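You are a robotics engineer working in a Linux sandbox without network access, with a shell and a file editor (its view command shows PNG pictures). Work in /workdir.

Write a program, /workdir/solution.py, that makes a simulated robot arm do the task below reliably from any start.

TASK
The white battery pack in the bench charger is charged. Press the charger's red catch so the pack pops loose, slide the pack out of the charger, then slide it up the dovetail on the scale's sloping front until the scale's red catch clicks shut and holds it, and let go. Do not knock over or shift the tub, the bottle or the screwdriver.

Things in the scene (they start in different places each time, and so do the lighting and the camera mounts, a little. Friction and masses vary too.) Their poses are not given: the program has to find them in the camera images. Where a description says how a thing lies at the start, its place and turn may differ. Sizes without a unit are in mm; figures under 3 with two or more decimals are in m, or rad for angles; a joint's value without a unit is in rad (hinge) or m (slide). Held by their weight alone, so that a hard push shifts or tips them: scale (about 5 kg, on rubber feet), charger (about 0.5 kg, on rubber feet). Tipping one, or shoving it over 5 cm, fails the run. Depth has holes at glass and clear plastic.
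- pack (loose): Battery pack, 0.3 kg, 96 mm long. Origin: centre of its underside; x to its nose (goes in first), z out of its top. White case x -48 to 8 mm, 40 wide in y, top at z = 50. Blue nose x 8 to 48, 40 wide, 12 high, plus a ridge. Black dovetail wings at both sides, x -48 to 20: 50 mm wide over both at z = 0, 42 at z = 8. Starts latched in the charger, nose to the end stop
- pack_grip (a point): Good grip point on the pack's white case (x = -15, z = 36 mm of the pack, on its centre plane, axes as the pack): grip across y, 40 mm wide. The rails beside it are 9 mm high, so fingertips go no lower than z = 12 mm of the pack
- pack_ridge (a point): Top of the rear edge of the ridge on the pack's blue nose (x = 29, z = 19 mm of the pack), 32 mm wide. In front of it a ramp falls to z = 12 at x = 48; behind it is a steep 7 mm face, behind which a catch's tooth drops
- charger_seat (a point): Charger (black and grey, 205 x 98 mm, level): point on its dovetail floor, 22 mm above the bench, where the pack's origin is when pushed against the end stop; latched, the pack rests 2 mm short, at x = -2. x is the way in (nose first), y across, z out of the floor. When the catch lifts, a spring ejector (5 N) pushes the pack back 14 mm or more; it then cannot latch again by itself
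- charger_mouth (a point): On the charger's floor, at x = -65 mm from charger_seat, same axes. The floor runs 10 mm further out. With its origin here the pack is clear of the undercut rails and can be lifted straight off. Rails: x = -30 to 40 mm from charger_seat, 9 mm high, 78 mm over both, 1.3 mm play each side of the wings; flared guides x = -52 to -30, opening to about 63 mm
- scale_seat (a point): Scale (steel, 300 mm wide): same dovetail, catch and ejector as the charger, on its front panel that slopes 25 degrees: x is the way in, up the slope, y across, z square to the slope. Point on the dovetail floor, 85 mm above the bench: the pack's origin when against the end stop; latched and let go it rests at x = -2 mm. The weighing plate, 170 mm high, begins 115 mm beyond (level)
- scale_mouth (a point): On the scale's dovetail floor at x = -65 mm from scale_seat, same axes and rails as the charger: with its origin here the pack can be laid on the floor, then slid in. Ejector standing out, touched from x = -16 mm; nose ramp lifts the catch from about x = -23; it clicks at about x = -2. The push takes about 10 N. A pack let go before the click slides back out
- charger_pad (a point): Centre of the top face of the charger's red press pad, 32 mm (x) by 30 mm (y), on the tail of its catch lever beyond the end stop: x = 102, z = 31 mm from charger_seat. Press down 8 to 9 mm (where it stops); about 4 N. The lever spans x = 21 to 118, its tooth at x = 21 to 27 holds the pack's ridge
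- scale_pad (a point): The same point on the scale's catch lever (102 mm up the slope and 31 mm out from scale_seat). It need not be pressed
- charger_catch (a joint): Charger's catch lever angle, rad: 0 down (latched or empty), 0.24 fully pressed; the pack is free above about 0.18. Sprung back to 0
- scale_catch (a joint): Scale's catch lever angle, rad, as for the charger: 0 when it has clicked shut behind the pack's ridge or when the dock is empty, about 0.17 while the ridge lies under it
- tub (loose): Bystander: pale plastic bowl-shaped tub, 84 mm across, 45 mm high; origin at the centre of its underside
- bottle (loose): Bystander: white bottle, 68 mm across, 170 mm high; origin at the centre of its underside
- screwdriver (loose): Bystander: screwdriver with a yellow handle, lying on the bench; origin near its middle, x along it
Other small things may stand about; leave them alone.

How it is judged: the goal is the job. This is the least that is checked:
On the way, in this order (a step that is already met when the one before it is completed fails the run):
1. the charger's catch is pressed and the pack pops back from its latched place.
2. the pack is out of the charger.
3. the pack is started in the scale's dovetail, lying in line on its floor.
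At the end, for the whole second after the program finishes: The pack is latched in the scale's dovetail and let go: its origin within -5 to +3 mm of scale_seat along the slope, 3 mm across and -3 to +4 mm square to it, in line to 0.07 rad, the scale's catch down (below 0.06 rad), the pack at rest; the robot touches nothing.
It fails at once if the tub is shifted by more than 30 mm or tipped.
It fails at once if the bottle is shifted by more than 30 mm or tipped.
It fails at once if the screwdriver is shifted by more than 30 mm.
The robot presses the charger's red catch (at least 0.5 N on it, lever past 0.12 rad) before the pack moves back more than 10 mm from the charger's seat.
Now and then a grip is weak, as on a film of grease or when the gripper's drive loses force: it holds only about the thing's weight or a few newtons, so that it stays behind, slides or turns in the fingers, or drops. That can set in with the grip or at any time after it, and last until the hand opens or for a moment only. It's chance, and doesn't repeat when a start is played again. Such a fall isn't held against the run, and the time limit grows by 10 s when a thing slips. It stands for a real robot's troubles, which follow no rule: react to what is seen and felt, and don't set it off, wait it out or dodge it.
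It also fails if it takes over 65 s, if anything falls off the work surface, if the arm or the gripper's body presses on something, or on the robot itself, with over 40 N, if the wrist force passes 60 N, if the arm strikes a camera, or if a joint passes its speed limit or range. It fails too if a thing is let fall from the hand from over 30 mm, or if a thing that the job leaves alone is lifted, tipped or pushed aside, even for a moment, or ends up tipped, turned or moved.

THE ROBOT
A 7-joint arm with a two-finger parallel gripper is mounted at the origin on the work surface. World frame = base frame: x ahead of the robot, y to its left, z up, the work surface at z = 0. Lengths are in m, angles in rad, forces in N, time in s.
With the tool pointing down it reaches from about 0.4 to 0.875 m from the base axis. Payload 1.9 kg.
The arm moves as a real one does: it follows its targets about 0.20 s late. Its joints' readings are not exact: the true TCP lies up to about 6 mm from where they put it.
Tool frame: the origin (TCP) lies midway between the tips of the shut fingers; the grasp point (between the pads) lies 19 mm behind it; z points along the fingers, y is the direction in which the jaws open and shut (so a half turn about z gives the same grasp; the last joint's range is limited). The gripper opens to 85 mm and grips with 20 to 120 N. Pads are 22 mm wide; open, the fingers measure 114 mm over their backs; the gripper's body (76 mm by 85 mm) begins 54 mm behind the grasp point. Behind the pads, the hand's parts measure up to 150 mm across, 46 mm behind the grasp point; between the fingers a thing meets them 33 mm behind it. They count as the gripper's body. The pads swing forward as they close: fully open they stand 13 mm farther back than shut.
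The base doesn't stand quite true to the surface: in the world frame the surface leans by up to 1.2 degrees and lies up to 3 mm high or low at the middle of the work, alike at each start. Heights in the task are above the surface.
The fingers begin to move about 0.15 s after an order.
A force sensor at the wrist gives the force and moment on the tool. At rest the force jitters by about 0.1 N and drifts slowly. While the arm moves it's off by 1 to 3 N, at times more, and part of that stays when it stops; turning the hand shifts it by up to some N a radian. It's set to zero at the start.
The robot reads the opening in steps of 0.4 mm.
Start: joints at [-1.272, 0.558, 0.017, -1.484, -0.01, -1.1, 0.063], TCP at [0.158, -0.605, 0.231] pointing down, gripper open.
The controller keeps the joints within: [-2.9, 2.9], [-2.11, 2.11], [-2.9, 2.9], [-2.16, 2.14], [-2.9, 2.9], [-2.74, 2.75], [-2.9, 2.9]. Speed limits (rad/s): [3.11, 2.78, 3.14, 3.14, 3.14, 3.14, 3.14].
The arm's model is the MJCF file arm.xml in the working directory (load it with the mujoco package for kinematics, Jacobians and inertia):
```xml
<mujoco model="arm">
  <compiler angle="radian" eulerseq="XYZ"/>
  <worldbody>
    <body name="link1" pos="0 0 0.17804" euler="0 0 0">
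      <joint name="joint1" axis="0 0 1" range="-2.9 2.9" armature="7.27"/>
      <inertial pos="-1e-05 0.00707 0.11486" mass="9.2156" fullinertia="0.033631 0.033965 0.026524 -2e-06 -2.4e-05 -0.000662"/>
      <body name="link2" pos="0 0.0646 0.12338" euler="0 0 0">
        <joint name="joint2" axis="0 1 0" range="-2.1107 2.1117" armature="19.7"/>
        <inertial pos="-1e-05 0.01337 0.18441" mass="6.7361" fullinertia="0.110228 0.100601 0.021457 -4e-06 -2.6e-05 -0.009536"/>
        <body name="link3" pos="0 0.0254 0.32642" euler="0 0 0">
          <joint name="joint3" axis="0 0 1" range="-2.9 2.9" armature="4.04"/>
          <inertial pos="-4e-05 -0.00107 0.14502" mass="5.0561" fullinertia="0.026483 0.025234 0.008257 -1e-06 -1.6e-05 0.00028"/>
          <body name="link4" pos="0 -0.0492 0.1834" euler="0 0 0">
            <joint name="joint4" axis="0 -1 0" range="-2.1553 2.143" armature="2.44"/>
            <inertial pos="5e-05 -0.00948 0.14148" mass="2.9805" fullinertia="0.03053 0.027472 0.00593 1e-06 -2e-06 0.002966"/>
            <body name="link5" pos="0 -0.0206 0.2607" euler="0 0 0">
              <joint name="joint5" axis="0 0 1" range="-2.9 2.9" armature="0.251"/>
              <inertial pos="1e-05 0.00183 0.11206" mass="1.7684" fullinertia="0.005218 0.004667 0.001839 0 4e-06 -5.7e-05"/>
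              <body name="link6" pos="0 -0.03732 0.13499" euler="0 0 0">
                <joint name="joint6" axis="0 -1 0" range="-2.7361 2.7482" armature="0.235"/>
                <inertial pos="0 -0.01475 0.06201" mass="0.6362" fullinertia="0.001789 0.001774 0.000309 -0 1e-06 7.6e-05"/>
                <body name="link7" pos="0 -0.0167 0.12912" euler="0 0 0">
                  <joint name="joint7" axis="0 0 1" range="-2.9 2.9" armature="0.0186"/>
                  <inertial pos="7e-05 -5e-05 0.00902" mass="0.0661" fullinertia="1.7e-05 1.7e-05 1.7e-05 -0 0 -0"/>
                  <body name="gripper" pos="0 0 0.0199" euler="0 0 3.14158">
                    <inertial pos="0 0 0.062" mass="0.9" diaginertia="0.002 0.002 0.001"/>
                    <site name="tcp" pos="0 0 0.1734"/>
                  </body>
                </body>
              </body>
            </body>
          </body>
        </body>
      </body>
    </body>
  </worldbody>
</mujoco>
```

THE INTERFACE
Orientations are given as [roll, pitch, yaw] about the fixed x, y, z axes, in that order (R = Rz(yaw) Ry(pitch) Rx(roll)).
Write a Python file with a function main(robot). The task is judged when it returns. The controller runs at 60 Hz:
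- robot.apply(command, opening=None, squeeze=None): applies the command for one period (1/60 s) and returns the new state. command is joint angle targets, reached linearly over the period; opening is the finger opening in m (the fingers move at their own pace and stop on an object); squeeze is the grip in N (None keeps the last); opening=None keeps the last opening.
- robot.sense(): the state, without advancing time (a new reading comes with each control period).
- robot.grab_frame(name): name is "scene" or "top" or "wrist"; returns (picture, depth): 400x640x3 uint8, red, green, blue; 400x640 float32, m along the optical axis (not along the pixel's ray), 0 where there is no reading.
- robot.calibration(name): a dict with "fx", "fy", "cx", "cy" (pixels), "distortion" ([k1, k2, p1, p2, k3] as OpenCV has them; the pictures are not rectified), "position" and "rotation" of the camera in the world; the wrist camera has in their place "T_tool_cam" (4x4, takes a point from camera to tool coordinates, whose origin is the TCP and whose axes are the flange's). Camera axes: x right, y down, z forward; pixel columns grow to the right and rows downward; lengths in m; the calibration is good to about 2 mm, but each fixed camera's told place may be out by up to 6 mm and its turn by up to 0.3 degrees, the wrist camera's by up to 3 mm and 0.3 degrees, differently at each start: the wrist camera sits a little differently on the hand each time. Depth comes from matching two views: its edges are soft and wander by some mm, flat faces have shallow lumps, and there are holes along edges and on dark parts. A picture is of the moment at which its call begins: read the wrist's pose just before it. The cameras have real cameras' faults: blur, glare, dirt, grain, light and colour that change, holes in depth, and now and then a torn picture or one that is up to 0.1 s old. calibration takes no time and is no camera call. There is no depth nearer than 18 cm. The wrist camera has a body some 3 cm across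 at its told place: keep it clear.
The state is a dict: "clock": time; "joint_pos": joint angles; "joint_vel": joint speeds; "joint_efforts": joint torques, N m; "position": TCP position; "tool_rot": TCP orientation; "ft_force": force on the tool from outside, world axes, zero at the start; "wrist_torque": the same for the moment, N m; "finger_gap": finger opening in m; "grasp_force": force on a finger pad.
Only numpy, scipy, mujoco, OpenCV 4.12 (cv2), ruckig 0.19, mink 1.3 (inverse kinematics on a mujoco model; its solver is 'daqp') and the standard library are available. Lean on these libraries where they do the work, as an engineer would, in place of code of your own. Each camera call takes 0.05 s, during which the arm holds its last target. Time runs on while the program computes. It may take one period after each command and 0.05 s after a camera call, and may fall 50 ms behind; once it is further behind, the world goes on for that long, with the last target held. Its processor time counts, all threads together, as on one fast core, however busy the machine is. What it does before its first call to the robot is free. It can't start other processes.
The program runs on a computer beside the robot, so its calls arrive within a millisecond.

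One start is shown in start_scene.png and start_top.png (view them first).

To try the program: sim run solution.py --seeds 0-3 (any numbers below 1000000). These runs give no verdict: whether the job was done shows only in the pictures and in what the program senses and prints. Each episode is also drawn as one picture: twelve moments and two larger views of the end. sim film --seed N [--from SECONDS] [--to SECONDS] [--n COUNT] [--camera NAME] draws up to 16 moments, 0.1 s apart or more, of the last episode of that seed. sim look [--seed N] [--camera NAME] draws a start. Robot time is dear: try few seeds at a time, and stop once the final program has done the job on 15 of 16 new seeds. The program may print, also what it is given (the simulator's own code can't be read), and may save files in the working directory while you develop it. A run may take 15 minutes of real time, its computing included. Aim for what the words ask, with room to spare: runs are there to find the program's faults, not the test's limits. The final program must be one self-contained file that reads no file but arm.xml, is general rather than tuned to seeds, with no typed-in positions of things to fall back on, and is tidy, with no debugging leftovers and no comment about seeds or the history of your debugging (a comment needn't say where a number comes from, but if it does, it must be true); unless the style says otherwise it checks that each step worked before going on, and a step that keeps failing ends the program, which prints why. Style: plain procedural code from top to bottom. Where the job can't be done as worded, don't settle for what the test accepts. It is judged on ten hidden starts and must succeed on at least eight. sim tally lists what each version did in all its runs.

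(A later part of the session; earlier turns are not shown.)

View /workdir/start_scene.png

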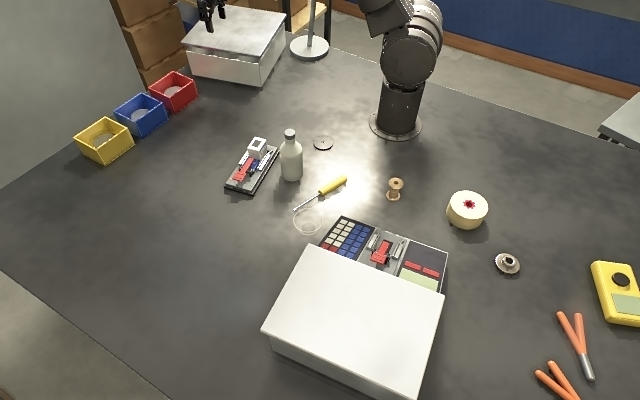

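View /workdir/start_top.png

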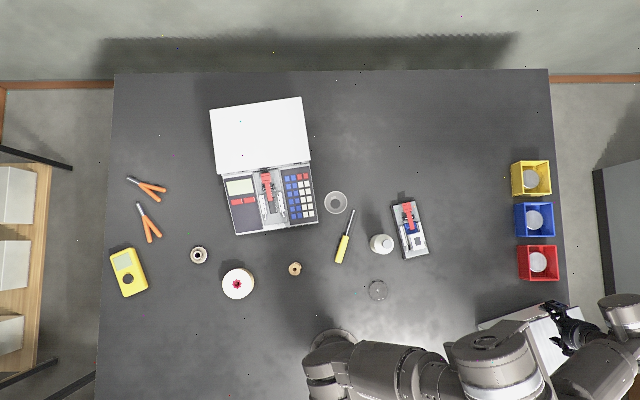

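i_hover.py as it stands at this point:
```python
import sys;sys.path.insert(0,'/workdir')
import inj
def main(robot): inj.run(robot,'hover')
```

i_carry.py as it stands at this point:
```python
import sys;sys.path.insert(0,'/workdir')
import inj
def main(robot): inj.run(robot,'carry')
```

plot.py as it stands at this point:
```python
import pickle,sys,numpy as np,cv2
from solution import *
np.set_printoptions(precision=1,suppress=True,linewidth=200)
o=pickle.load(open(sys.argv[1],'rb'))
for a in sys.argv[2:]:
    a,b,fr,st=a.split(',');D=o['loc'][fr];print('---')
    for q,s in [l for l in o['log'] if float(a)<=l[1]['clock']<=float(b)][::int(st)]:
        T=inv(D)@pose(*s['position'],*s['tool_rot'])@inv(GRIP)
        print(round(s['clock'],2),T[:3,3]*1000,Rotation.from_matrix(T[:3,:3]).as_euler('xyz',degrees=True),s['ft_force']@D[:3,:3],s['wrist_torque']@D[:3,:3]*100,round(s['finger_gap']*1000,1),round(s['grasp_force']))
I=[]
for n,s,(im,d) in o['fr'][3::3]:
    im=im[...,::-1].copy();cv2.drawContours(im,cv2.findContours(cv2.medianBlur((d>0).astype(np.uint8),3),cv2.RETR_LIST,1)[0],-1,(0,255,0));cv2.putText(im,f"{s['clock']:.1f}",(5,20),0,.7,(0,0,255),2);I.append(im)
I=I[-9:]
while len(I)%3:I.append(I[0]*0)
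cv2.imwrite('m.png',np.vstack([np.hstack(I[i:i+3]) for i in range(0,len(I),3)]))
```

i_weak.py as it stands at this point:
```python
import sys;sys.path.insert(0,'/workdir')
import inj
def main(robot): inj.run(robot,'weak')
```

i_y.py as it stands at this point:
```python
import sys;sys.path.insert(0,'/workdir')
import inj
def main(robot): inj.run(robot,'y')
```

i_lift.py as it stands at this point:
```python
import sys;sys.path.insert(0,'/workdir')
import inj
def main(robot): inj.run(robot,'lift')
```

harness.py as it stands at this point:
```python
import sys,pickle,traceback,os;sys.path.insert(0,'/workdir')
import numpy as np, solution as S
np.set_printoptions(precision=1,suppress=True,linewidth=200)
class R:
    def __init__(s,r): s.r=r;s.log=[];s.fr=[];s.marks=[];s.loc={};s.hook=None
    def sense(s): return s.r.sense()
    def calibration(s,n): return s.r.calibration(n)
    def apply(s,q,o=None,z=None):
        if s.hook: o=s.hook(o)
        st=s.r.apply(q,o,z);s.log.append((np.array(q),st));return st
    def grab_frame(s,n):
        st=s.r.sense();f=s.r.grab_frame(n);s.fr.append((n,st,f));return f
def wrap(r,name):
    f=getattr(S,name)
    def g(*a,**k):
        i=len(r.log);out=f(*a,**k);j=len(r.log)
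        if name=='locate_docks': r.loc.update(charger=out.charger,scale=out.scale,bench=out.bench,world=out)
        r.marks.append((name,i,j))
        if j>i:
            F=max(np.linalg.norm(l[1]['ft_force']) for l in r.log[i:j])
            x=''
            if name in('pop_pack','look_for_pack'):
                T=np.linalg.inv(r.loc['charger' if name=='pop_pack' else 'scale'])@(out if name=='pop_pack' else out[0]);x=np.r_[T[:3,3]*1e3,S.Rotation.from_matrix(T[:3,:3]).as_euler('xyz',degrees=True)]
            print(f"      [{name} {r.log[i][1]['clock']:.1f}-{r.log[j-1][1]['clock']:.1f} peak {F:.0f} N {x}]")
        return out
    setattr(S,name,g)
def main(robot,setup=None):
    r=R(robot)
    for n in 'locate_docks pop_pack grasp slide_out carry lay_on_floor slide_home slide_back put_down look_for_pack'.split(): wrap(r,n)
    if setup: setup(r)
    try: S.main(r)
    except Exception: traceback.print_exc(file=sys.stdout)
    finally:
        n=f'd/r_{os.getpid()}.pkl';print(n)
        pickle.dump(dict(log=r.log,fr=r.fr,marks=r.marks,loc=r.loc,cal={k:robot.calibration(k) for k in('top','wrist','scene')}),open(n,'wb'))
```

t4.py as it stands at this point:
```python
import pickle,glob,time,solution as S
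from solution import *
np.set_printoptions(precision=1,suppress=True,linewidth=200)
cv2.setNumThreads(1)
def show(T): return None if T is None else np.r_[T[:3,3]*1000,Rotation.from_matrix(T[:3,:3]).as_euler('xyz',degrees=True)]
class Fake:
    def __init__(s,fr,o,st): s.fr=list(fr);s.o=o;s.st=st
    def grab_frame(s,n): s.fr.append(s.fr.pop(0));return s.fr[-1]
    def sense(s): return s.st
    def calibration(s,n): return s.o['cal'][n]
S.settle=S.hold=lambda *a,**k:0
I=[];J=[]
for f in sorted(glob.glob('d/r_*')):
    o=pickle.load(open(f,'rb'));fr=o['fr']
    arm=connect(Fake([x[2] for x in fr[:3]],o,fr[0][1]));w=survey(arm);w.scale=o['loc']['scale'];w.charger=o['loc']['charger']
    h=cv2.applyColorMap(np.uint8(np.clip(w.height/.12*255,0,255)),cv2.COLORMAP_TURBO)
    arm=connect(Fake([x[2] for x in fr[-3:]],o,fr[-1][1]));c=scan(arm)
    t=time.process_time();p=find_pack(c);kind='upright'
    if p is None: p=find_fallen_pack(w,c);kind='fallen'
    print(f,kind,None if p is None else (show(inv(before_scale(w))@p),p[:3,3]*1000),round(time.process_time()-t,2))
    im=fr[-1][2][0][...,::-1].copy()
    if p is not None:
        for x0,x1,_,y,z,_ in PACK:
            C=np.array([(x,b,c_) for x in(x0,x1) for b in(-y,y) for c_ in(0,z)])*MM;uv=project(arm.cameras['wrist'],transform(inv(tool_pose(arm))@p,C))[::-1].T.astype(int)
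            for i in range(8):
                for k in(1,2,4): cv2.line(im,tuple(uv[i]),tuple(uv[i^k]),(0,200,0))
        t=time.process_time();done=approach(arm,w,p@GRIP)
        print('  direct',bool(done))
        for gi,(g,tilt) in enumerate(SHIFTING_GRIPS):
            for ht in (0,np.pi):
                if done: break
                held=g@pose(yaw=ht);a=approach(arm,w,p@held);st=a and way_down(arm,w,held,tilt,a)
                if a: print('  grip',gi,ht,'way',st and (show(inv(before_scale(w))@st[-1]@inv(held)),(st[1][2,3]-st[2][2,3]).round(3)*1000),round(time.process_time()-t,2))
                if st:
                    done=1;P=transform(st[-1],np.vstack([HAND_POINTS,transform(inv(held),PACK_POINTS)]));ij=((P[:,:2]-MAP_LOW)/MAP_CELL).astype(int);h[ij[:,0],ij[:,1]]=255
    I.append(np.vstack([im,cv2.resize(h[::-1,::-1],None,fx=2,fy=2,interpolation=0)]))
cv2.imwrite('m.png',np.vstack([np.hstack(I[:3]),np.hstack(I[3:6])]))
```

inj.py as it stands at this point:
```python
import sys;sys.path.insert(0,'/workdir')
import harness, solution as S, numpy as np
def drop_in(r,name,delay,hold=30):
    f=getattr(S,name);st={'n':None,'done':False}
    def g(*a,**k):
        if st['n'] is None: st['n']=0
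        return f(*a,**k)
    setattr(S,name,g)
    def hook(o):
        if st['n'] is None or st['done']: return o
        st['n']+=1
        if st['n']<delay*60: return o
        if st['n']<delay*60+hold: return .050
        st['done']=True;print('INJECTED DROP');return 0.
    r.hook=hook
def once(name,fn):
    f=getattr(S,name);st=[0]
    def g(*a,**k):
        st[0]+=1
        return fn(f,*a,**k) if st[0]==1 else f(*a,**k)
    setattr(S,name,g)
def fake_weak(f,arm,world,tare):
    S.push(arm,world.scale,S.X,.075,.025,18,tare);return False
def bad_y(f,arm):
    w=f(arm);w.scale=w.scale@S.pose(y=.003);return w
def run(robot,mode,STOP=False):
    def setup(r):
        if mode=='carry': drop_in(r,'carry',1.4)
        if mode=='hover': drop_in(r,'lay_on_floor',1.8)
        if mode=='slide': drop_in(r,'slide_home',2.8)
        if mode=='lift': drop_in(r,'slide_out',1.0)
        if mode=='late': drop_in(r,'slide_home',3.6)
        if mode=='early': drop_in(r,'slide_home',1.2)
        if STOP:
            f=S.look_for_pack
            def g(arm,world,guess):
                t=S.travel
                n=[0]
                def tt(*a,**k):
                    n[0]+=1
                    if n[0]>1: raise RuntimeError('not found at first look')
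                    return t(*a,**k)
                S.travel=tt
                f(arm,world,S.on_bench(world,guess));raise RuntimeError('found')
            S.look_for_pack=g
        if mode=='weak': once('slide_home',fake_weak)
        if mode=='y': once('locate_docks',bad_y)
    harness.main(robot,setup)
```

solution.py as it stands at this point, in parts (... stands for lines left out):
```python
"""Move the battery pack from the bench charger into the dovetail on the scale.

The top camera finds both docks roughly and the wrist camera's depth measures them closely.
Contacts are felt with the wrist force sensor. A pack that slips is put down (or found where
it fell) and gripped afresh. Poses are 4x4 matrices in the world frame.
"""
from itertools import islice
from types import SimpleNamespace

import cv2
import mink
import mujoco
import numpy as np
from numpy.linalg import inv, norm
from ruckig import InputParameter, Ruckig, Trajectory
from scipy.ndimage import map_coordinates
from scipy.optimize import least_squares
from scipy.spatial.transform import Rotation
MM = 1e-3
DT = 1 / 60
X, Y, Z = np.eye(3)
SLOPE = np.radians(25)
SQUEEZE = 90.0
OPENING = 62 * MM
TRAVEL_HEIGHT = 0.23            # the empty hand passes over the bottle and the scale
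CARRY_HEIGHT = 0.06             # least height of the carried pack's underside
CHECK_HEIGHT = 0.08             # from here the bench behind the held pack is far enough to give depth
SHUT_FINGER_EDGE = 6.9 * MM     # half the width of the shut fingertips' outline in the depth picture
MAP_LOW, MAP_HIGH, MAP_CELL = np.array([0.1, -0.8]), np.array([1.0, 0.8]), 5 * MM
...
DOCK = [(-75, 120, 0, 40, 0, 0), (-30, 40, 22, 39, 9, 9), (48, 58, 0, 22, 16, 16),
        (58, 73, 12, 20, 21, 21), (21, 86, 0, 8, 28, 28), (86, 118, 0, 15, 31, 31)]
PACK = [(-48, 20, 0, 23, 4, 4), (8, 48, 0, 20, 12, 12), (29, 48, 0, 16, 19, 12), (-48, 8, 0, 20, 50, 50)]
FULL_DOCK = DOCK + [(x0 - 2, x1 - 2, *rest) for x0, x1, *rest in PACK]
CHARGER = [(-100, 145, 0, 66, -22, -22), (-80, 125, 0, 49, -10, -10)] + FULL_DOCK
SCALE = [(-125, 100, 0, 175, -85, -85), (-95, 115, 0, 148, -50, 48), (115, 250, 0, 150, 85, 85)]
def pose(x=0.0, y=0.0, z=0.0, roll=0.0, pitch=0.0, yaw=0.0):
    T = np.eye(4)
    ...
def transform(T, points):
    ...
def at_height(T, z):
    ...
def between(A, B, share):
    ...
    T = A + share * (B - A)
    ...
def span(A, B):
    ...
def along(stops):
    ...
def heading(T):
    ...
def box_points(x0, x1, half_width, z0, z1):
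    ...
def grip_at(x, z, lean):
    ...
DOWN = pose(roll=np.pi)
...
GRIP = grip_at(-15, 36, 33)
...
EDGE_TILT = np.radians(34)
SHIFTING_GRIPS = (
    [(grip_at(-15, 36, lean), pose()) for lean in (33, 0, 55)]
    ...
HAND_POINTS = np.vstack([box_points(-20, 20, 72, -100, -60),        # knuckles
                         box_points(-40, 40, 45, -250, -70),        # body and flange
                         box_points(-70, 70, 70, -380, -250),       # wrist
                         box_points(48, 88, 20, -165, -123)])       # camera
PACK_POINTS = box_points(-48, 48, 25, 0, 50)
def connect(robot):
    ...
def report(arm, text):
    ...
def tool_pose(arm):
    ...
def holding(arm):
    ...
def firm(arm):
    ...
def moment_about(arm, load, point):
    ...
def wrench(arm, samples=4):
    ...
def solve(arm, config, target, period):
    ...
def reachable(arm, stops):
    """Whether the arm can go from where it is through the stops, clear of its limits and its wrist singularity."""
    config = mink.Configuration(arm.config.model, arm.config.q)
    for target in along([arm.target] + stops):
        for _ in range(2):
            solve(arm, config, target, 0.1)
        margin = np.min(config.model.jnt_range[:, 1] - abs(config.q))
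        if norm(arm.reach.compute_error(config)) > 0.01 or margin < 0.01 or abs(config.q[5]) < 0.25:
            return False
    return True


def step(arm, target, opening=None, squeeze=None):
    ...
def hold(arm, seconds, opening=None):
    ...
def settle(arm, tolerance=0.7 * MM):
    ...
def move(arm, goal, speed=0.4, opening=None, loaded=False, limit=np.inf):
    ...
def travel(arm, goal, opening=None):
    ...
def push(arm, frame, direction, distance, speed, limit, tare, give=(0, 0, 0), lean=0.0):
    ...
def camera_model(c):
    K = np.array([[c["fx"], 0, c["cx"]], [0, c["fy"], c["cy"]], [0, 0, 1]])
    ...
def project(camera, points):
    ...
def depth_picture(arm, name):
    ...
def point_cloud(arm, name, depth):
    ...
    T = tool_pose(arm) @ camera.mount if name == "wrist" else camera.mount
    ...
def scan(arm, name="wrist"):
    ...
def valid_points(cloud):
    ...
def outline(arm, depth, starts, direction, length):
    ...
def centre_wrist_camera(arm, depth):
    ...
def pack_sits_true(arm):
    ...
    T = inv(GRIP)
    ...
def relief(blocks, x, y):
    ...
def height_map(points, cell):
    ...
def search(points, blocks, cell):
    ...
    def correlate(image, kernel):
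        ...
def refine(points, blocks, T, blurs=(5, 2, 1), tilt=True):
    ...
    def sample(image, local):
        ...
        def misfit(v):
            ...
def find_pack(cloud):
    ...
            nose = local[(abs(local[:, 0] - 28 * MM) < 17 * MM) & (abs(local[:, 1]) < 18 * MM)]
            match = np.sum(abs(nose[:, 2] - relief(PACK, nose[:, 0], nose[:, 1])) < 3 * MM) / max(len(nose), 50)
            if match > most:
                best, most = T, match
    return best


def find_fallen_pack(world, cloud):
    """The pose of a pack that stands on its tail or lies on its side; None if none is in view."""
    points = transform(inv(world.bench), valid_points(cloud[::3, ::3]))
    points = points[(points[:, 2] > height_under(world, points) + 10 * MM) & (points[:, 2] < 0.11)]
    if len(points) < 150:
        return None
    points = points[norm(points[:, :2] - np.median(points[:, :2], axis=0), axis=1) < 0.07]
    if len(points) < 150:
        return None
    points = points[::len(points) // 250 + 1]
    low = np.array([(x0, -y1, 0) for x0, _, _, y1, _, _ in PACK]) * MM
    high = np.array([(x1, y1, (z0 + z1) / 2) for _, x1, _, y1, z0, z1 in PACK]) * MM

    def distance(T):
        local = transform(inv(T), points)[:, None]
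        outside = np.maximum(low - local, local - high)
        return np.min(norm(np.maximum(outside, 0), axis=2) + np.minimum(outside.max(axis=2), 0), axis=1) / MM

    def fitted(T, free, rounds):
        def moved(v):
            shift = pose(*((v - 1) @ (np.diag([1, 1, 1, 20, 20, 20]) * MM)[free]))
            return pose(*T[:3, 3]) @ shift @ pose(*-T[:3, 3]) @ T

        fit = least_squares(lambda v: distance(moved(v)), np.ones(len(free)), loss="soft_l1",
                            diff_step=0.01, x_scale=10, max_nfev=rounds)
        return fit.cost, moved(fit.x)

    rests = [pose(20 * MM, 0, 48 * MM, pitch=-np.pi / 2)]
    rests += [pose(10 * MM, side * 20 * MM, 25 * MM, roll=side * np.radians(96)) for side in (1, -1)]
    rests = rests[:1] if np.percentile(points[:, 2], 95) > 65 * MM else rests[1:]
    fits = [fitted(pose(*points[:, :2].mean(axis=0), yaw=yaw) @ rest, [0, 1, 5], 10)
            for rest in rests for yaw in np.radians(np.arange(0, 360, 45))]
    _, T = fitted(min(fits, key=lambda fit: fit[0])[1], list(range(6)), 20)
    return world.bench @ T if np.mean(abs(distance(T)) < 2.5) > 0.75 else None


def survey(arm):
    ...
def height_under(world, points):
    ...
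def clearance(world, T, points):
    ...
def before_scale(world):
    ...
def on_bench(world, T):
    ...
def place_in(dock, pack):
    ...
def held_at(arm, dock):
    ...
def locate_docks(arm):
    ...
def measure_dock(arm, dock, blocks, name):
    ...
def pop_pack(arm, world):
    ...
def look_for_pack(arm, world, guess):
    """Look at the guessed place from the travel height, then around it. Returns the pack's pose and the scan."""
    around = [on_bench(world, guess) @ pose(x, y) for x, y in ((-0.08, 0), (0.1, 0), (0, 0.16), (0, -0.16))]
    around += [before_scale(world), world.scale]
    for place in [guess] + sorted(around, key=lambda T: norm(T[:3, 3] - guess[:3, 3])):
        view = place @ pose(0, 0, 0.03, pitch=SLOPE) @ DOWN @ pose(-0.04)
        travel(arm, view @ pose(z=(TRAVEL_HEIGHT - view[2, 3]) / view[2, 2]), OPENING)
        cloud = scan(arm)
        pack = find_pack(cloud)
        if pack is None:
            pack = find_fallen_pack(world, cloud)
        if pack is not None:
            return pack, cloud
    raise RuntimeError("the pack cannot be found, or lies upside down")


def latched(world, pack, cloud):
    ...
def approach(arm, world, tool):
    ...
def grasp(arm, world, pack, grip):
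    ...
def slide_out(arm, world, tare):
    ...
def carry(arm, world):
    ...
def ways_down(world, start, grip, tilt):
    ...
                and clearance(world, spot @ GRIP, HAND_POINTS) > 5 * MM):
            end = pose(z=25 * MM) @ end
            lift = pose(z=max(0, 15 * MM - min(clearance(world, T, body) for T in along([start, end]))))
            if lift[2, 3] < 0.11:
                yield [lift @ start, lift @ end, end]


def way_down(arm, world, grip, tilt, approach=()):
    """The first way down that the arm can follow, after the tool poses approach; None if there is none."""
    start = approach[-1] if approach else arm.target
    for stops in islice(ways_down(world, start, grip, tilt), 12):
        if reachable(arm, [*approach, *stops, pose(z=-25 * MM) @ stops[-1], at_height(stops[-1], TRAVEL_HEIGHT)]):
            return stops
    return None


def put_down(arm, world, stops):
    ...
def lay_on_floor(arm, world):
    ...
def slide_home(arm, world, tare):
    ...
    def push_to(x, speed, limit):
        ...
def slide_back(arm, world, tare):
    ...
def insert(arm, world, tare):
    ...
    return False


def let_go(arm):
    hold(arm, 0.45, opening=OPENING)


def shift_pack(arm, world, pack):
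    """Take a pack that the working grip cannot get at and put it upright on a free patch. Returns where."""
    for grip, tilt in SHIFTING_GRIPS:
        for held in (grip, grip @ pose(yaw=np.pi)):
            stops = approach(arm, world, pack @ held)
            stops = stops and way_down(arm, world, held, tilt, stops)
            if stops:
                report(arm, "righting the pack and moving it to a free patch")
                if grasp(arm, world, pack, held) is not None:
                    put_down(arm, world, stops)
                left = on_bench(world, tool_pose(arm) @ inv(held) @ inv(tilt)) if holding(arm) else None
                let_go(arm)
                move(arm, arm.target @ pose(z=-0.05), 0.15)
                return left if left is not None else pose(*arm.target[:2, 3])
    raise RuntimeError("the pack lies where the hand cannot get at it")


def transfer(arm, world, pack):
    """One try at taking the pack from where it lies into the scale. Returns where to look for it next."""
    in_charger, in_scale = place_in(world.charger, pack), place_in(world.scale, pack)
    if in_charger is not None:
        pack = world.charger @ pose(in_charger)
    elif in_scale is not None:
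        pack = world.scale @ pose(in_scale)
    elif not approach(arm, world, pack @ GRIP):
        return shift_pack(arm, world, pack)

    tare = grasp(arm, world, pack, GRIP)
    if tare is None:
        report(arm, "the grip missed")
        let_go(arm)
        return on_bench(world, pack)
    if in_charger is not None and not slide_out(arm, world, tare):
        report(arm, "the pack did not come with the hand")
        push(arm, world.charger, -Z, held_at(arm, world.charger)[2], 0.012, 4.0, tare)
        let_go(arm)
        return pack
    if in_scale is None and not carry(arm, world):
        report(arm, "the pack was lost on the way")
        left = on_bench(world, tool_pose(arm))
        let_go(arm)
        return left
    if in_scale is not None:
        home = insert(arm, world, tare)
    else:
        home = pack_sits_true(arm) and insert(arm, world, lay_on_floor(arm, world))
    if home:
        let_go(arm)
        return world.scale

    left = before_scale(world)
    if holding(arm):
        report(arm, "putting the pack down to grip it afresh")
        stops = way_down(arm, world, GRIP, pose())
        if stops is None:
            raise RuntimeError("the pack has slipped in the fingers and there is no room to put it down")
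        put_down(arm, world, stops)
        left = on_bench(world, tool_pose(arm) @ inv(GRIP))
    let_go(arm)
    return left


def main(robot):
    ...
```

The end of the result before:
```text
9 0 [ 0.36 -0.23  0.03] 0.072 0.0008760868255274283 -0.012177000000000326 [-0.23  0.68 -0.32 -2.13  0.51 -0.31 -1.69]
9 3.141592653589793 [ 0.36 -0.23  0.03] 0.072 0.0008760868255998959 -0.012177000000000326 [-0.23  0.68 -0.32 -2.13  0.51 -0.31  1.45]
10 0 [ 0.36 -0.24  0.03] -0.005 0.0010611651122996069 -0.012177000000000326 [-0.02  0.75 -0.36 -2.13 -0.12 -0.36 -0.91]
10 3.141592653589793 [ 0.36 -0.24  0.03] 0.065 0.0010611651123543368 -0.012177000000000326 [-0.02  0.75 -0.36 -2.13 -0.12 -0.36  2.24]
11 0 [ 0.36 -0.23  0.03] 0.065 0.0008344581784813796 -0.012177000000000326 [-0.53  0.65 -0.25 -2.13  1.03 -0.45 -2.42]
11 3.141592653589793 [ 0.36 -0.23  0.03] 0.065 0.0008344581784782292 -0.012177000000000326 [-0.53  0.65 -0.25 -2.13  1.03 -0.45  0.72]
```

```bash
cd /workdir; python - <<'E'
s=open('solution.py').read()
def rep(a,b):
    global s
    assert s.count(a)==1,a
    s=s.replace(a,b)
def between(a,b,new):
    global s
    i=s.index(a);j=s.index(b,i);s=s[:i]+new+s[j:]
rep('''        margin = np.min(config.model.jnt_range[:, 1] - abs(config.q))
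        if norm(arm.reach.compute_error(config)) > 0.01 or margin < 0.01 or abs(config.q[5]) < 0.25:''','''        if norm(arm.reach.compute_error(config)) > 0.004 or abs(config.q[5]) < 0.25:''')
rep("clear of its limits and its wrist singularity","clear of its wrist singularity")
between("def find_fallen_pack(","    points = points[::len(points) // 250",'''def find_fallen_pack(arm, world, cloud):
    """The pose of a pack that stands on its tail or lies on its side; None if none is in full view."""
    points = transform(inv(world.bench), valid_points(cloud[::3, ::3]))
    points = points[(points[:, 2] > height_under(world, points) + 10 * MM) & (points[:, 2] < 0.11)]
    if len(points):
        points = points[norm(points[:, :2] - np.median(points[:, :2], axis=0), axis=1) < 0.07]
    if len(points) < 150:
        return None
    camera = arm.cameras["wrist"]
    rows = project(camera, transform(inv(tool_pose(arm)) @ world.bench, points))[0]
    if np.percentile(rows, 99) > project(camera, np.array([[14 * MM, 0, 0]]))[0, 0]:
        return None         # partly hidden by the fingers
''')
rep("pack = find_fallen_pack(world, cloud)","pack = find_fallen_pack(arm, world, cloud)")
open('solution.py','w').write(s)
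h=open('harness.py').read()
h=h.replace("put_down look_for_pack","put_down shift_pack look_for_pack").replace("st=s.r.apply(q,o,z);","st=s.r.apply(q,o,z)\n        if st['clock']>62.5: raise RuntimeError('harness clock')\n        ")
open('harness.py','w').write(h)
E
sed -i 's/find_fallen_pack(w,c)/find_fallen_pack(arm,w,c)/' t4.py; OPENBLAS_NUM_THREADS=1 python t4.py; rm d/r_*
(sim run i_hover.py --seeds 21-22;  sim run i_carry.py --seeds 20) | grep -v -e measured -e '\[locate' -e popped
```

```text
d/r_10871.pkl fallen None 0.04
d/r_10872.pkl fallen None 0.05
d/r_14279.pkl fallen None 0.04
d/r_15979.pkl upright (array([  94.6, -496. ,   29.8,    0.2,    0.8,   11.5]), array([ 401.5, -185. ,   26.9])) 0.03
  direct True
d/r_17528.pkl upright (array([  42.4, -498.4,   -0.4,   -0.3,    0.8,    6.1]), array([ 391.2, -331.6,    1.3])) 0.04
  direct True
d/r_17530.pkl fallen (array([   4.5, -465. ,   19.9,  -95.8,    0.3,   49.6]), array([ 391.2, -238.1,   28.7])) 0.21
  direct False
  grip 9 0 way (array([ -0.3,   4.1,  39. , -34. ,   0. ,   0. ]), np.float64(38.0)) 0.04
seed 21: ran (62.03 s, 1.52 s of it while the program computed)
  peaks (forces smoothed over 0.04 s; joint_speed as a share of its limit): {'wrist_N': 17.51, 'joint_speed': 0.51}
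  printed:
          [pop_pack 6.8-12.4 peak 16 N [-37.9   0.5  -1.1  -0.4   0.2   0.2]]
          [grasp 12.6-15.7 peak 9 N ]
     17.5 s  lifted 3.9 N, 0.05 Nm
          [slide_out 15.8-17.5 peak 5 N ]
     17.5 s  carrying at 60 mm, 2
          [carry 17.5-21.4 peak 6 N ]
     21.6 s  nose outline off by -0.4 mm at the tip, -0.7 mm at the side
    INJECTED DROP
          [lay_on_floor 21.8-24.4 peak 7 N ]
          [look_for_pack 24.8-26.8 peak 3 N [-136.3  -13.9   21.2  -57.9  -65.1   -0.1]]
     26.8 s  righting the pack and moving it to a free patch
          [grasp 27.1-31.7 peak 11 N ]
          [put_down 31.7-37.8 peak 9 N ]
          [shift_pack 27.1-39.0 peak 11 N ]
          [look_for_pack 39.0-41.1 peak 3 N [-228.4    0.    10.1   21.3   11.9   63.5]]
          [grasp 41.3-45.4 peak 12 N ]
     45.4 s  carrying at 60 mm, 2
          [carry 45.4-48.5 peak 11 N ]
     48.8 s  nose outline off by -2.1 mm at the tip, -0.4 mm at the side
     52.5 s  floor met at -2.2 mm
          [lay_on_floor 48.9-52.5 peak 12 N ]
     58.1 s  push ended at 1.0 mm
          [slide_home 52.5-58.1 peak 19 N ]
          [look_for_pack 58.5-60.4 peak 3 N [-0.2  0.3 -0.7  0.   0.5  0.9]]
     60.4 s  done: the pack is latched in the scale
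    d/r_21160.pkl
seed 22: ran (64.29 s, 1.79 s of it while the program computed)
  peaks (forces smoothed over 0.04 s; joint_speed as a share of its limit): {'wrist_N': 18.76, 'joint_speed': 0.63}
  printed:
          [pop_pack 7.5-12.9 peak 16 N [-39.3  -1.4   0.3  -0.2   0.3  -0.8]]
          [grasp 13.1-16.3 peak 8 N ]
     18.0 s  lifted 3.9 N, 0.03 Nm
          [slide_out 16.3-18.0 peak 5 N ]
     18.0 s  carrying at 92 mm, 4
          [carry 18.0-23.9 peak 7 N ]
     24.2 s  nose outline off by -1.8 mm at the tip, 0.3 mm at the side
    INJECTED DROP
     27.1 s  floor met at 5.3 mm
          [lay_on_floor 24.4-27.1 peak 21 N ]
          [look_for_pack 27.6-29.6 peak 5 N [-133.9  -12.2   21.1  -60.6  -64.9   -0.2]]
     29.6 s  righting the pack and moving it to a free patch
          [grasp 29.8-34.7 peak 11 N ]
          [put_down 34.7-39.7 peak 11 N ]
          [shift_pack 29.8-41.0 peak 22 N ]
          [look_for_pack 41.0-43.1 peak 4 N [-226.6   -3.4   10.3  -22.1   12.4  -62.8]]
          [grasp 43.2-47.6 peak 10 N ]
     47.6 s  carrying at 60 mm, 2
          [carry 47.6-50.6 peak 9 N ]
     50.9 s  nose outline off by -2.1 mm at the tip, -0.2 mm at the side
     54.5 s  floor met at -1.3 mm
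          [lay_on_floor 51.0-54.5 peak 14 N ]
     60.0 s  push ended at 0.8 mm
          [slide_home 54.5-60.0 peak 18 N ]
          [look_for_pack 60.5-62.3 peak 3 N [-0.2 -0.4 -0.6 -0.3  0.5  0.4]]
     62.3 s  done: the pack is latched in the scale
    d/r_21159.pkl
seed 21 drawn, picture: /workdir/pics/film_36_21.png
seed 22 drawn, picture: /workdir/pics/film_36_22.png
2 run
seed 20: ran (24.64 s, 2.02 s of it while the program computed)
  peaks (forces smoothed over 0.04 s; joint_speed as a share of its limit): {'wrist_N': 15.39, 'joint_speed': 0.36}
  printed:
          [pop_pack 7.8-13.5 peak 16 N [-37.6  -1.9  -0.8  -0.6  -0.2   0.1]]
          [grasp 13.6-16.8 peak 9 N ]
     18.5 s  lifted 3.2 N, -0.06 Nm
          [slide_out 16.8-18.5 peak 7 N ]
     18.5 s  carrying at 118 mm, 4
    INJECTED DROP
          [carry 18.6-20.7 peak 5 N ]
     20.7 s  the pack was lost on the way
          [look_for_pack 21.2-22.7 peak 3 N [-180.6 -560.9   16.3  120.9    5.    80.3]]
     22.7 s  stopped: the pack lies where the hand cannot get at it
    d/r_25633.pkl
seed 20 drawn, picture: /workdir/pics/film_37_20.png
1 run
```

```bash
cd /workdir; sim film --seed 22 --from 33 --to 48 --n 16 --camera scene; python plot.py d/r_21159.pkl 39,41.2,bench,6
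```

View /workdir/pics/part_3_22.png

View /workdir/pics/film_37_20.png

```text
picture: /workdir/pics/part_3_22.png
---
39.0 [380.6 188.6   8. ] [  0.   22.  -57.1] [-0.3 -0.  -3.3] [-88.8 -57.2  -0.1] 39.0 91
39.1 [380.6 188.6   6.8] [  0.   22.  -57.1] [-0.3 -0.3 -3.5] [-88.7 -56.7   0.8] 39.0 91
39.2 [380.6 188.6   5.6] [ -0.   22.  -57.1] [ 0.5 -0.3 -3.4] [-88.1 -56.9   0.2] 39.0 91
39.3 [380.6 188.6   4.4] [  0.   22.  -57.1] [ 0.3 -0.1 -3.5] [-89.3 -58.    0. ] 39.0 91
39.4 [380.6 188.6   3.2] [  0.   22.  -57.1] [-0.4 -0.1 -3.8] [-88.4 -57.4   0.6] 39.0 91
39.5 [380.6 188.6   2. ] [ -0.   22.  -57.1] [-0.4  0.  -3.8] [-87.6 -57.1   0.7] 39.0 91
39.6 [380.6 188.6   0.8] [ -0.   22.  -57.1] [-0.4 -0.2 -3.1] [-87.6 -57.    1.5] 39.0 91
39.7 [380.6 188.8   0.1] [ -0.   22.1 -57.1] [ 1.5 -3.3 14.5] [ 98.8 117.6  15.2] 39.0 92
39.8 [380.6 188.9   0. ] [ -0.1  22.1 -57.2] [ 1.2 -3.4 18.3] [146.4 160.1  17.2] 39.0 93
39.9 [380.7 188.8  -0.2] [  0.   22.1 -57.1] [-0.4 -0.2  0.6] [-44.2 -28.4   0.3] 47.4 0
40.0 [380.7 188.8  -0.2] [ -0.   22.1 -57.1] [-0.4 -0.1  0.2] [-46.  -29.4   1.3] 61.0 0
40.1 [380.7 188.9  -0.2] [  0.   22.1 -57.1] [-0.4 -0.   0.3] [-45.2 -30.2   0.4] 62.2 0
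40.2 [380.7 188.8  -0.2] [  0.   22.1 -57.1] [-0.1 -0.1  0.3] [-45.  -30.1   0.1] 62.2 0
40.3 [380.7 188.9  -0.2] [ -0.   22.1 -57.1] [-0.1 -0.1  0.4] [-45.  -30.4   0.4] 62.2 0
40.4 [380.8 188.7  -0.2] [ -0.   22.1 -57.2] [-0.1  0.1  0.3] [-44.2 -29.7   0.2] 62.2 0
40.5 [382.9 186.8   0.8] [ -0.1  22.  -57.5] [-0.2  0.5  0. ] [-45.9 -30.3  -1.1] 62.2 0
40.6 [386.1 181.    5.8] [ -0.1  22.1 -57.3] [ 0.1 -0.4 -0.8] [-45.7 -29.1  -0.2] 62.2 0
40.7 [391.3 173.4  12.8] [  0.   22.  -57.2] [-0.5 -1.4 -0.3] [-45.3 -29.2   0. ] 62.2 0
40.8 [396.7 165.5  19.7] [  0.1  22.  -57.2] [-0.4 -2.2  0.4] [-46.1 -28.9   0.2] 62.2 0
40.9 [400.6 159.4  24.8] [  0.1  21.9 -57.1] [0.4 0.1 0.2] [-44.8 -29.2   0.7] 62.2 0
41.0 [402.5 156.   27.5] [  0.1  21.9 -57.1] [0.4 0.4 0.5] [-44.6 -29.3   0. ] 62.2 0
41.1 [402.8 154.7  28.4] [  0.   22.  -57.1] [-0.1 -0.2  0.3] [-45.3 -29.9   1.5] 62.2 0
41.2 [402.4 154.5  30.4] [ -0.1  22.1 -57.1] [-0.5 -0.3  0.2] [-48.8 -30.8   0.9] 62.2 0
```

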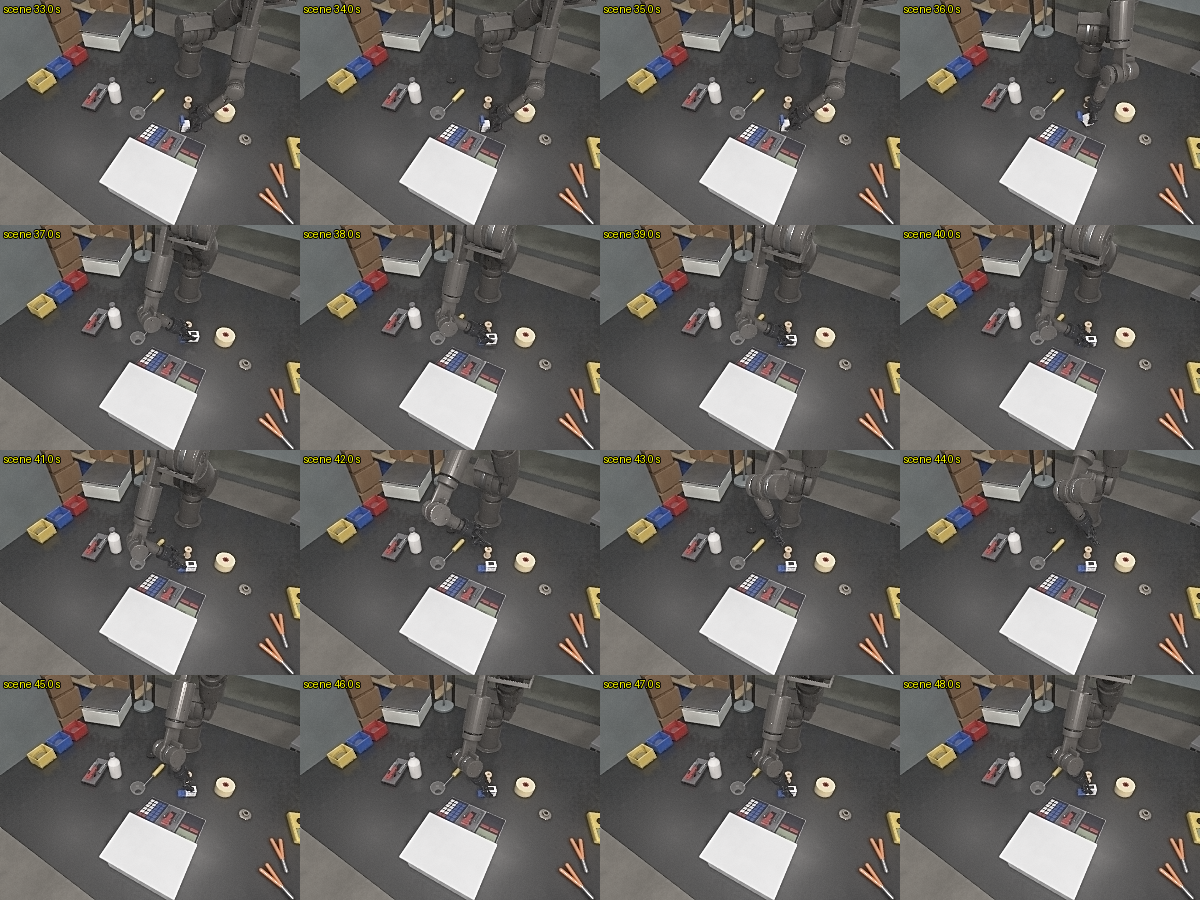

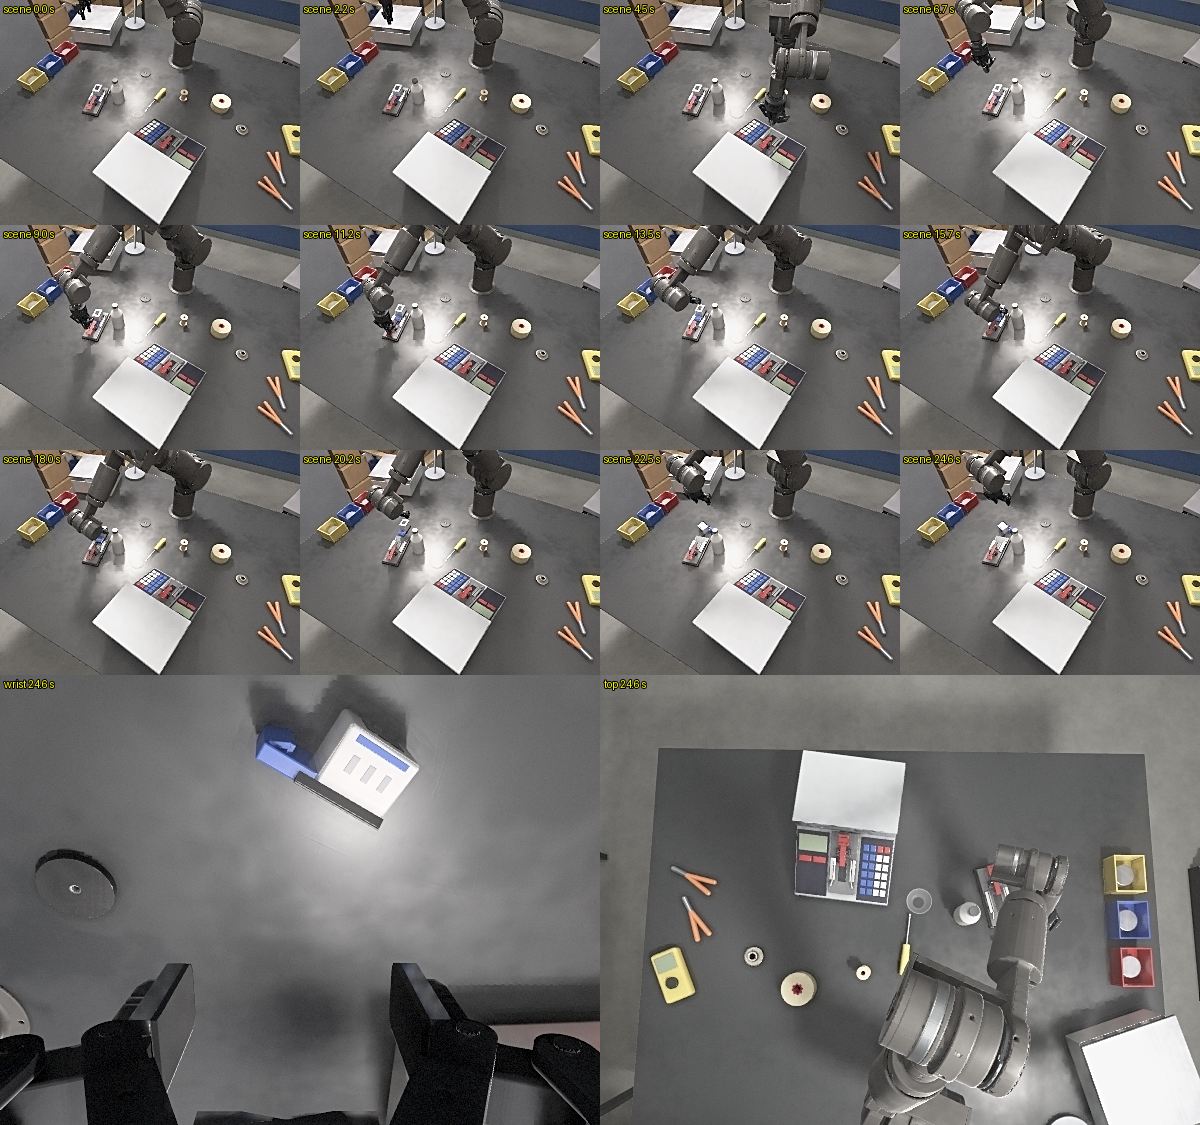

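```bash
cd /workdir; python - <<'E'
s=open('solution.py').read()
def rep(a,b):
    global s
    assert s.count(a)==1,a
    s=s.replace(a,b)
def between(a,b,new):
    global s
    i=s.index(a);j=s.index(b,i);s=s[:i]+new+s[j:]
between("def shift_pack(","def transfer(",'''def plan_shift(arm, world, pack):
    """A grip on the pack and a way down for it: the pose to grip it at, the grip, its tilt and the stops."""
    # A little roll, which the pack follows as the fingers close, helps at the edge of the arm's reach.
    for roll, (grip, tilt), turn in product(np.radians([0, 12, -12]), SHIFTING_GRIPS, (0, np.pi)):
        taken, grip = pack @ pose(z=25 * MM, roll=roll) @ pose(z=-25 * MM), grip @ pose(yaw=turn)
        stops = approach(arm, world, taken @ grip)
        stops = stops and way_down(arm, world, grip, tilt, stops)
        if stops:
            return taken, grip, tilt, stops
    raise RuntimeError("the pack lies where the hand cannot get at it")


def shift_pack(arm, world, pack):
    """Put a pack that the working grip cannot take upright on a free patch. Returns where to look for it."""
    report(arm, "righting the pack on a free patch of the bench")
    pack, grip, tilt, stops = plan_shift(arm, world, pack)
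    if grasp(arm, world, pack, grip) is not None:
        put_down(arm, world, stops)
    left = on_bench(world, tool_pose(arm) @ inv(grip) @ inv(tilt)) if holding(arm) else pose(*arm.target[:2, 3])
    let_go(arm)
    move(arm, arm.target @ pose(z=-0.05), 0.15)
    return left


''')
rep("import islice","import islice, product")
rep("grip, tilt, approach=()):","grip, tilt, lead_in=()):")
rep("after the tool poses approach;","after the tool poses lead_in;")
rep("start = approach[-1] if approach else","start = lead_in[-1] if lead_in else")
rep("[*approach, *stops","[*lead_in, *stops")
open('solution.py','w').write(s)
s=open('inj.py').read()
rep("drop_in(r,'slide_out',1.0)","drop_in(r,'slide_out',0.01,36)")
open('inj.py','w').write(s)
E
rm d/r_*; (sim run i_carry.py --seeds 20; sim run i_weak.py --seeds 23; sim run i_y.py --seeds 24; sim run i_lift.py --seeds 25) | grep -v -e measured -e '\[locate' -e popped
```

```text
seed 20: ran (34.07 s, 2.25 s of it while the program computed)
  peaks (forces smoothed over 0.04 s; joint_speed as a share of its limit): {'wrist_N': 17.24, 'joint_speed': 0.62}
  printed:
          [pop_pack 7.1-12.7 peak 15 N [-38.6  -1.7  -0.9  -0.6  -0.1   0.3]]
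          [grasp 12.9-16.1 peak 10 N ]
     17.8 s  lifted 3.1 N, -0.01 Nm
          [slide_out 16.1-17.8 peak 6 N ]
     17.8 s  carrying at 118 mm, 4
    INJECTED DROP
          [carry 17.8-20.0 peak 5 N ]
     20.0 s  the pack was lost on the way
          [look_for_pack 20.4-22.0 peak 4 N [-200.9 -558.9   24.   120.2   -5.8  102.7]]
     22.0 s  righting the pack on a free patch of the bench
          [grasp 22.8-27.8 peak 18 N ]
          [put_down 27.8-28.0 peak 17 N ]
          [shift_pack 22.8-29.3 peak 18 N ]
          [look_for_pack 29.3-31.9 peak 4 N [-200.4 -561.9   22.5  120.    -5.5  102.1]]
     31.9 s  righting the pack on a free patch of the bench
     31.9 s  stopped: the pack lies where the hand cannot get at it
    d/r_27932.pkl
seed 20 drawn, picture: /workdir/pics/film_38_20.png
1 run
seed 23: ran (56.34 s, 0.96 s of it while the program computed)
  peaks (forces smoothed over 0.04 s; joint_speed as a share of its limit): {'wrist_N': 37.72, 'joint_speed': 0.41}
  printed:
          [pop_pack 6.0-11.7 peak 17 N [-40.9  -0.1  -0.5  -0.1  -0.2   0.8]]
          [grasp 11.9-15.1 peak 10 N ]
     16.7 s  lifted 3.8 N, -0.00 Nm
          [slide_out 15.1-16.7 peak 4 N ]
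     16.7 s  carrying at 60 mm, 2
          [carry 16.8-20.5 peak 7 N ]
     20.8 s  nose outline off by -0.4 mm at the tip, -0.3 mm at the side
     24.3 s  floor met at -0.9 mm
          [lay_on_floor 21.0-24.4 peak 11 N ]
     27.4 s  the pack did not go home
          [slide_back 27.4-29.2 peak 39 N ]
     29.9 s  putting the pack down to grip it afresh
          [put_down 29.9-33.5 peak 12 N ]
          [look_for_pack 34.0-35.9 peak 4 N [-227.2   -0.1   10.3   -0.3   25.1    0.3]]
          [grasp 36.1-40.4 peak 9 N ]
     40.4 s  carrying at 60 mm, 2
          [carry 40.4-42.5 peak 9 N ]
     42.8 s  nose outline off by 0.5 mm at the tip, -0.2 mm at the side
     46.9 s  floor met at -1.4 mm
          [lay_on_floor 43.0-47.0 peak 12 N ]
     52.3 s  push ended at -0.3 mm
          [slide_home 47.0-52.3 peak 18 N ]
          [look_for_pack 52.8-54.6 peak 3 N [ 0.3  0.4 -0.8  0.3  0.4  0.8]]
     54.6 s  done: the pack is latched in the scale
    d/r_29489.pkl
seed 23 drawn, picture: /workdir/pics/film_39_23.png
1 run
seed 24: ran (64.38 s, 1.62 s of it while the program computed)
  peaks (forces smoothed over 0.04 s; joint_speed as a share of its limit): {'wrist_N': 22.5, 'joint_speed': 0.43}
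  printed:
          [pop_pack 7.6-13.1 peak 17 N [-45.6   0.4  -1.4  -0.1   0.2   0.4]]
          [grasp 13.3-16.5 peak 11 N ]
     18.0 s  lifted 3.5 N, -0.05 Nm
          [slide_out 16.5-18.0 peak 9 N ]
     18.0 s  carrying at 99 mm, 4
          [carry 18.0-23.5 peak 6 N ]
     24.1 s  nose outline off by -0.9 mm at the tip, -4.6 mm at the side
     24.1 s  putting the pack down to grip it afresh
          [put_down 24.3-27.4 peak 15 N ]
          [look_for_pack 27.9-29.8 peak 3 N [-228.2   57.    10.8   -1.6   25.2   -2.8]]
          [grasp 30.0-34.5 peak 8 N ]
     34.5 s  carrying at 60 mm, 2
          [carry 34.5-36.7 peak 11 N ]
     37.0 s  nose outline off by 3.0 mm at the tip, -6.9 mm at the side
     37.0 s  putting the pack down to grip it afresh
          [put_down 37.2-39.8 peak 10 N ]
          [look_for_pack 40.3-42.2 peak 4 N [-226.5   58.6    9.8   -0.7   25.3   -0.8]]
          [grasp 42.3-46.8 peak 9 N ]
     46.8 s  carrying at 60 mm, 2
          [carry 46.8-49.0 peak 6 N ]
     49.5 s  nose outline off by -0.9 mm at the tip, -5.8 mm at the side
     49.5 s  putting the pack down to grip it afresh
          [put_down 49.7-52.9 peak 11 N ]
          [look_for_pack 53.4-55.3 peak 3 N [-227.    58.1   10.3   -0.4   25.2   -0. ]]
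          [grasp 55.5-60.0 peak 10 N ]
     60.0 s  carrying at 60 mm, 2
          [carry 60.0-62.2 peak 5 N ]
     62.5 s  stopped: harness clock
    d/r_31560.pkl
seed 24 drawn, picture: /workdir/pics/film_40_24.png
1 run
seed 25: ran (41.04 s, 1.02 s of it while the program computed)
  peaks (forces smoothed over 0.04 s; joint_speed as a share of its limit): {'wrist_N': 18.15, 'joint_speed': 0.41}
  printed:
          [pop_pack 6.4-11.9 peak 19 N [-46.1   0.9   0.6  -0.    0.1  -0.3]]
          [grasp 12.1-15.3 peak 10 N ]
    INJECTED DROP
          [slide_out 15.3-16.0 peak 10 N ]
     16.0 s  the pack did not come with the hand
          [look_for_pack 16.5-18.5 peak 4 N [-187.   492.5   14.6    5.9   24.8   15. ]]
          [grasp 18.7-22.6 peak 10 N ]
     24.1 s  lifted 3.5 N, 0.02 Nm
          [slide_out 22.6-24.1 peak 10 N ]
     24.1 s  carrying at 90 mm, 2
          [carry 24.1-27.8 peak 7 N ]
     28.1 s  nose outline off by -0.9 mm at the tip, 0.4 mm at the side
     31.6 s  floor met at -0.8 mm
          [lay_on_floor 28.3-31.6 peak 14 N ]
     37.1 s  push ended at 0.4 mm
          [slide_home 31.7-37.1 peak 17 N ]
          [look_for_pack 37.6-39.4 peak 4 N [ 0.2  0.2 -0.7  0.2  0.6  0.7]]
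     39.4 s  done: the pack is latched in the scale
    d/r_1540.pkl
seed 25 drawn, picture: /workdir/pics/film_41_25.png
1 run
```

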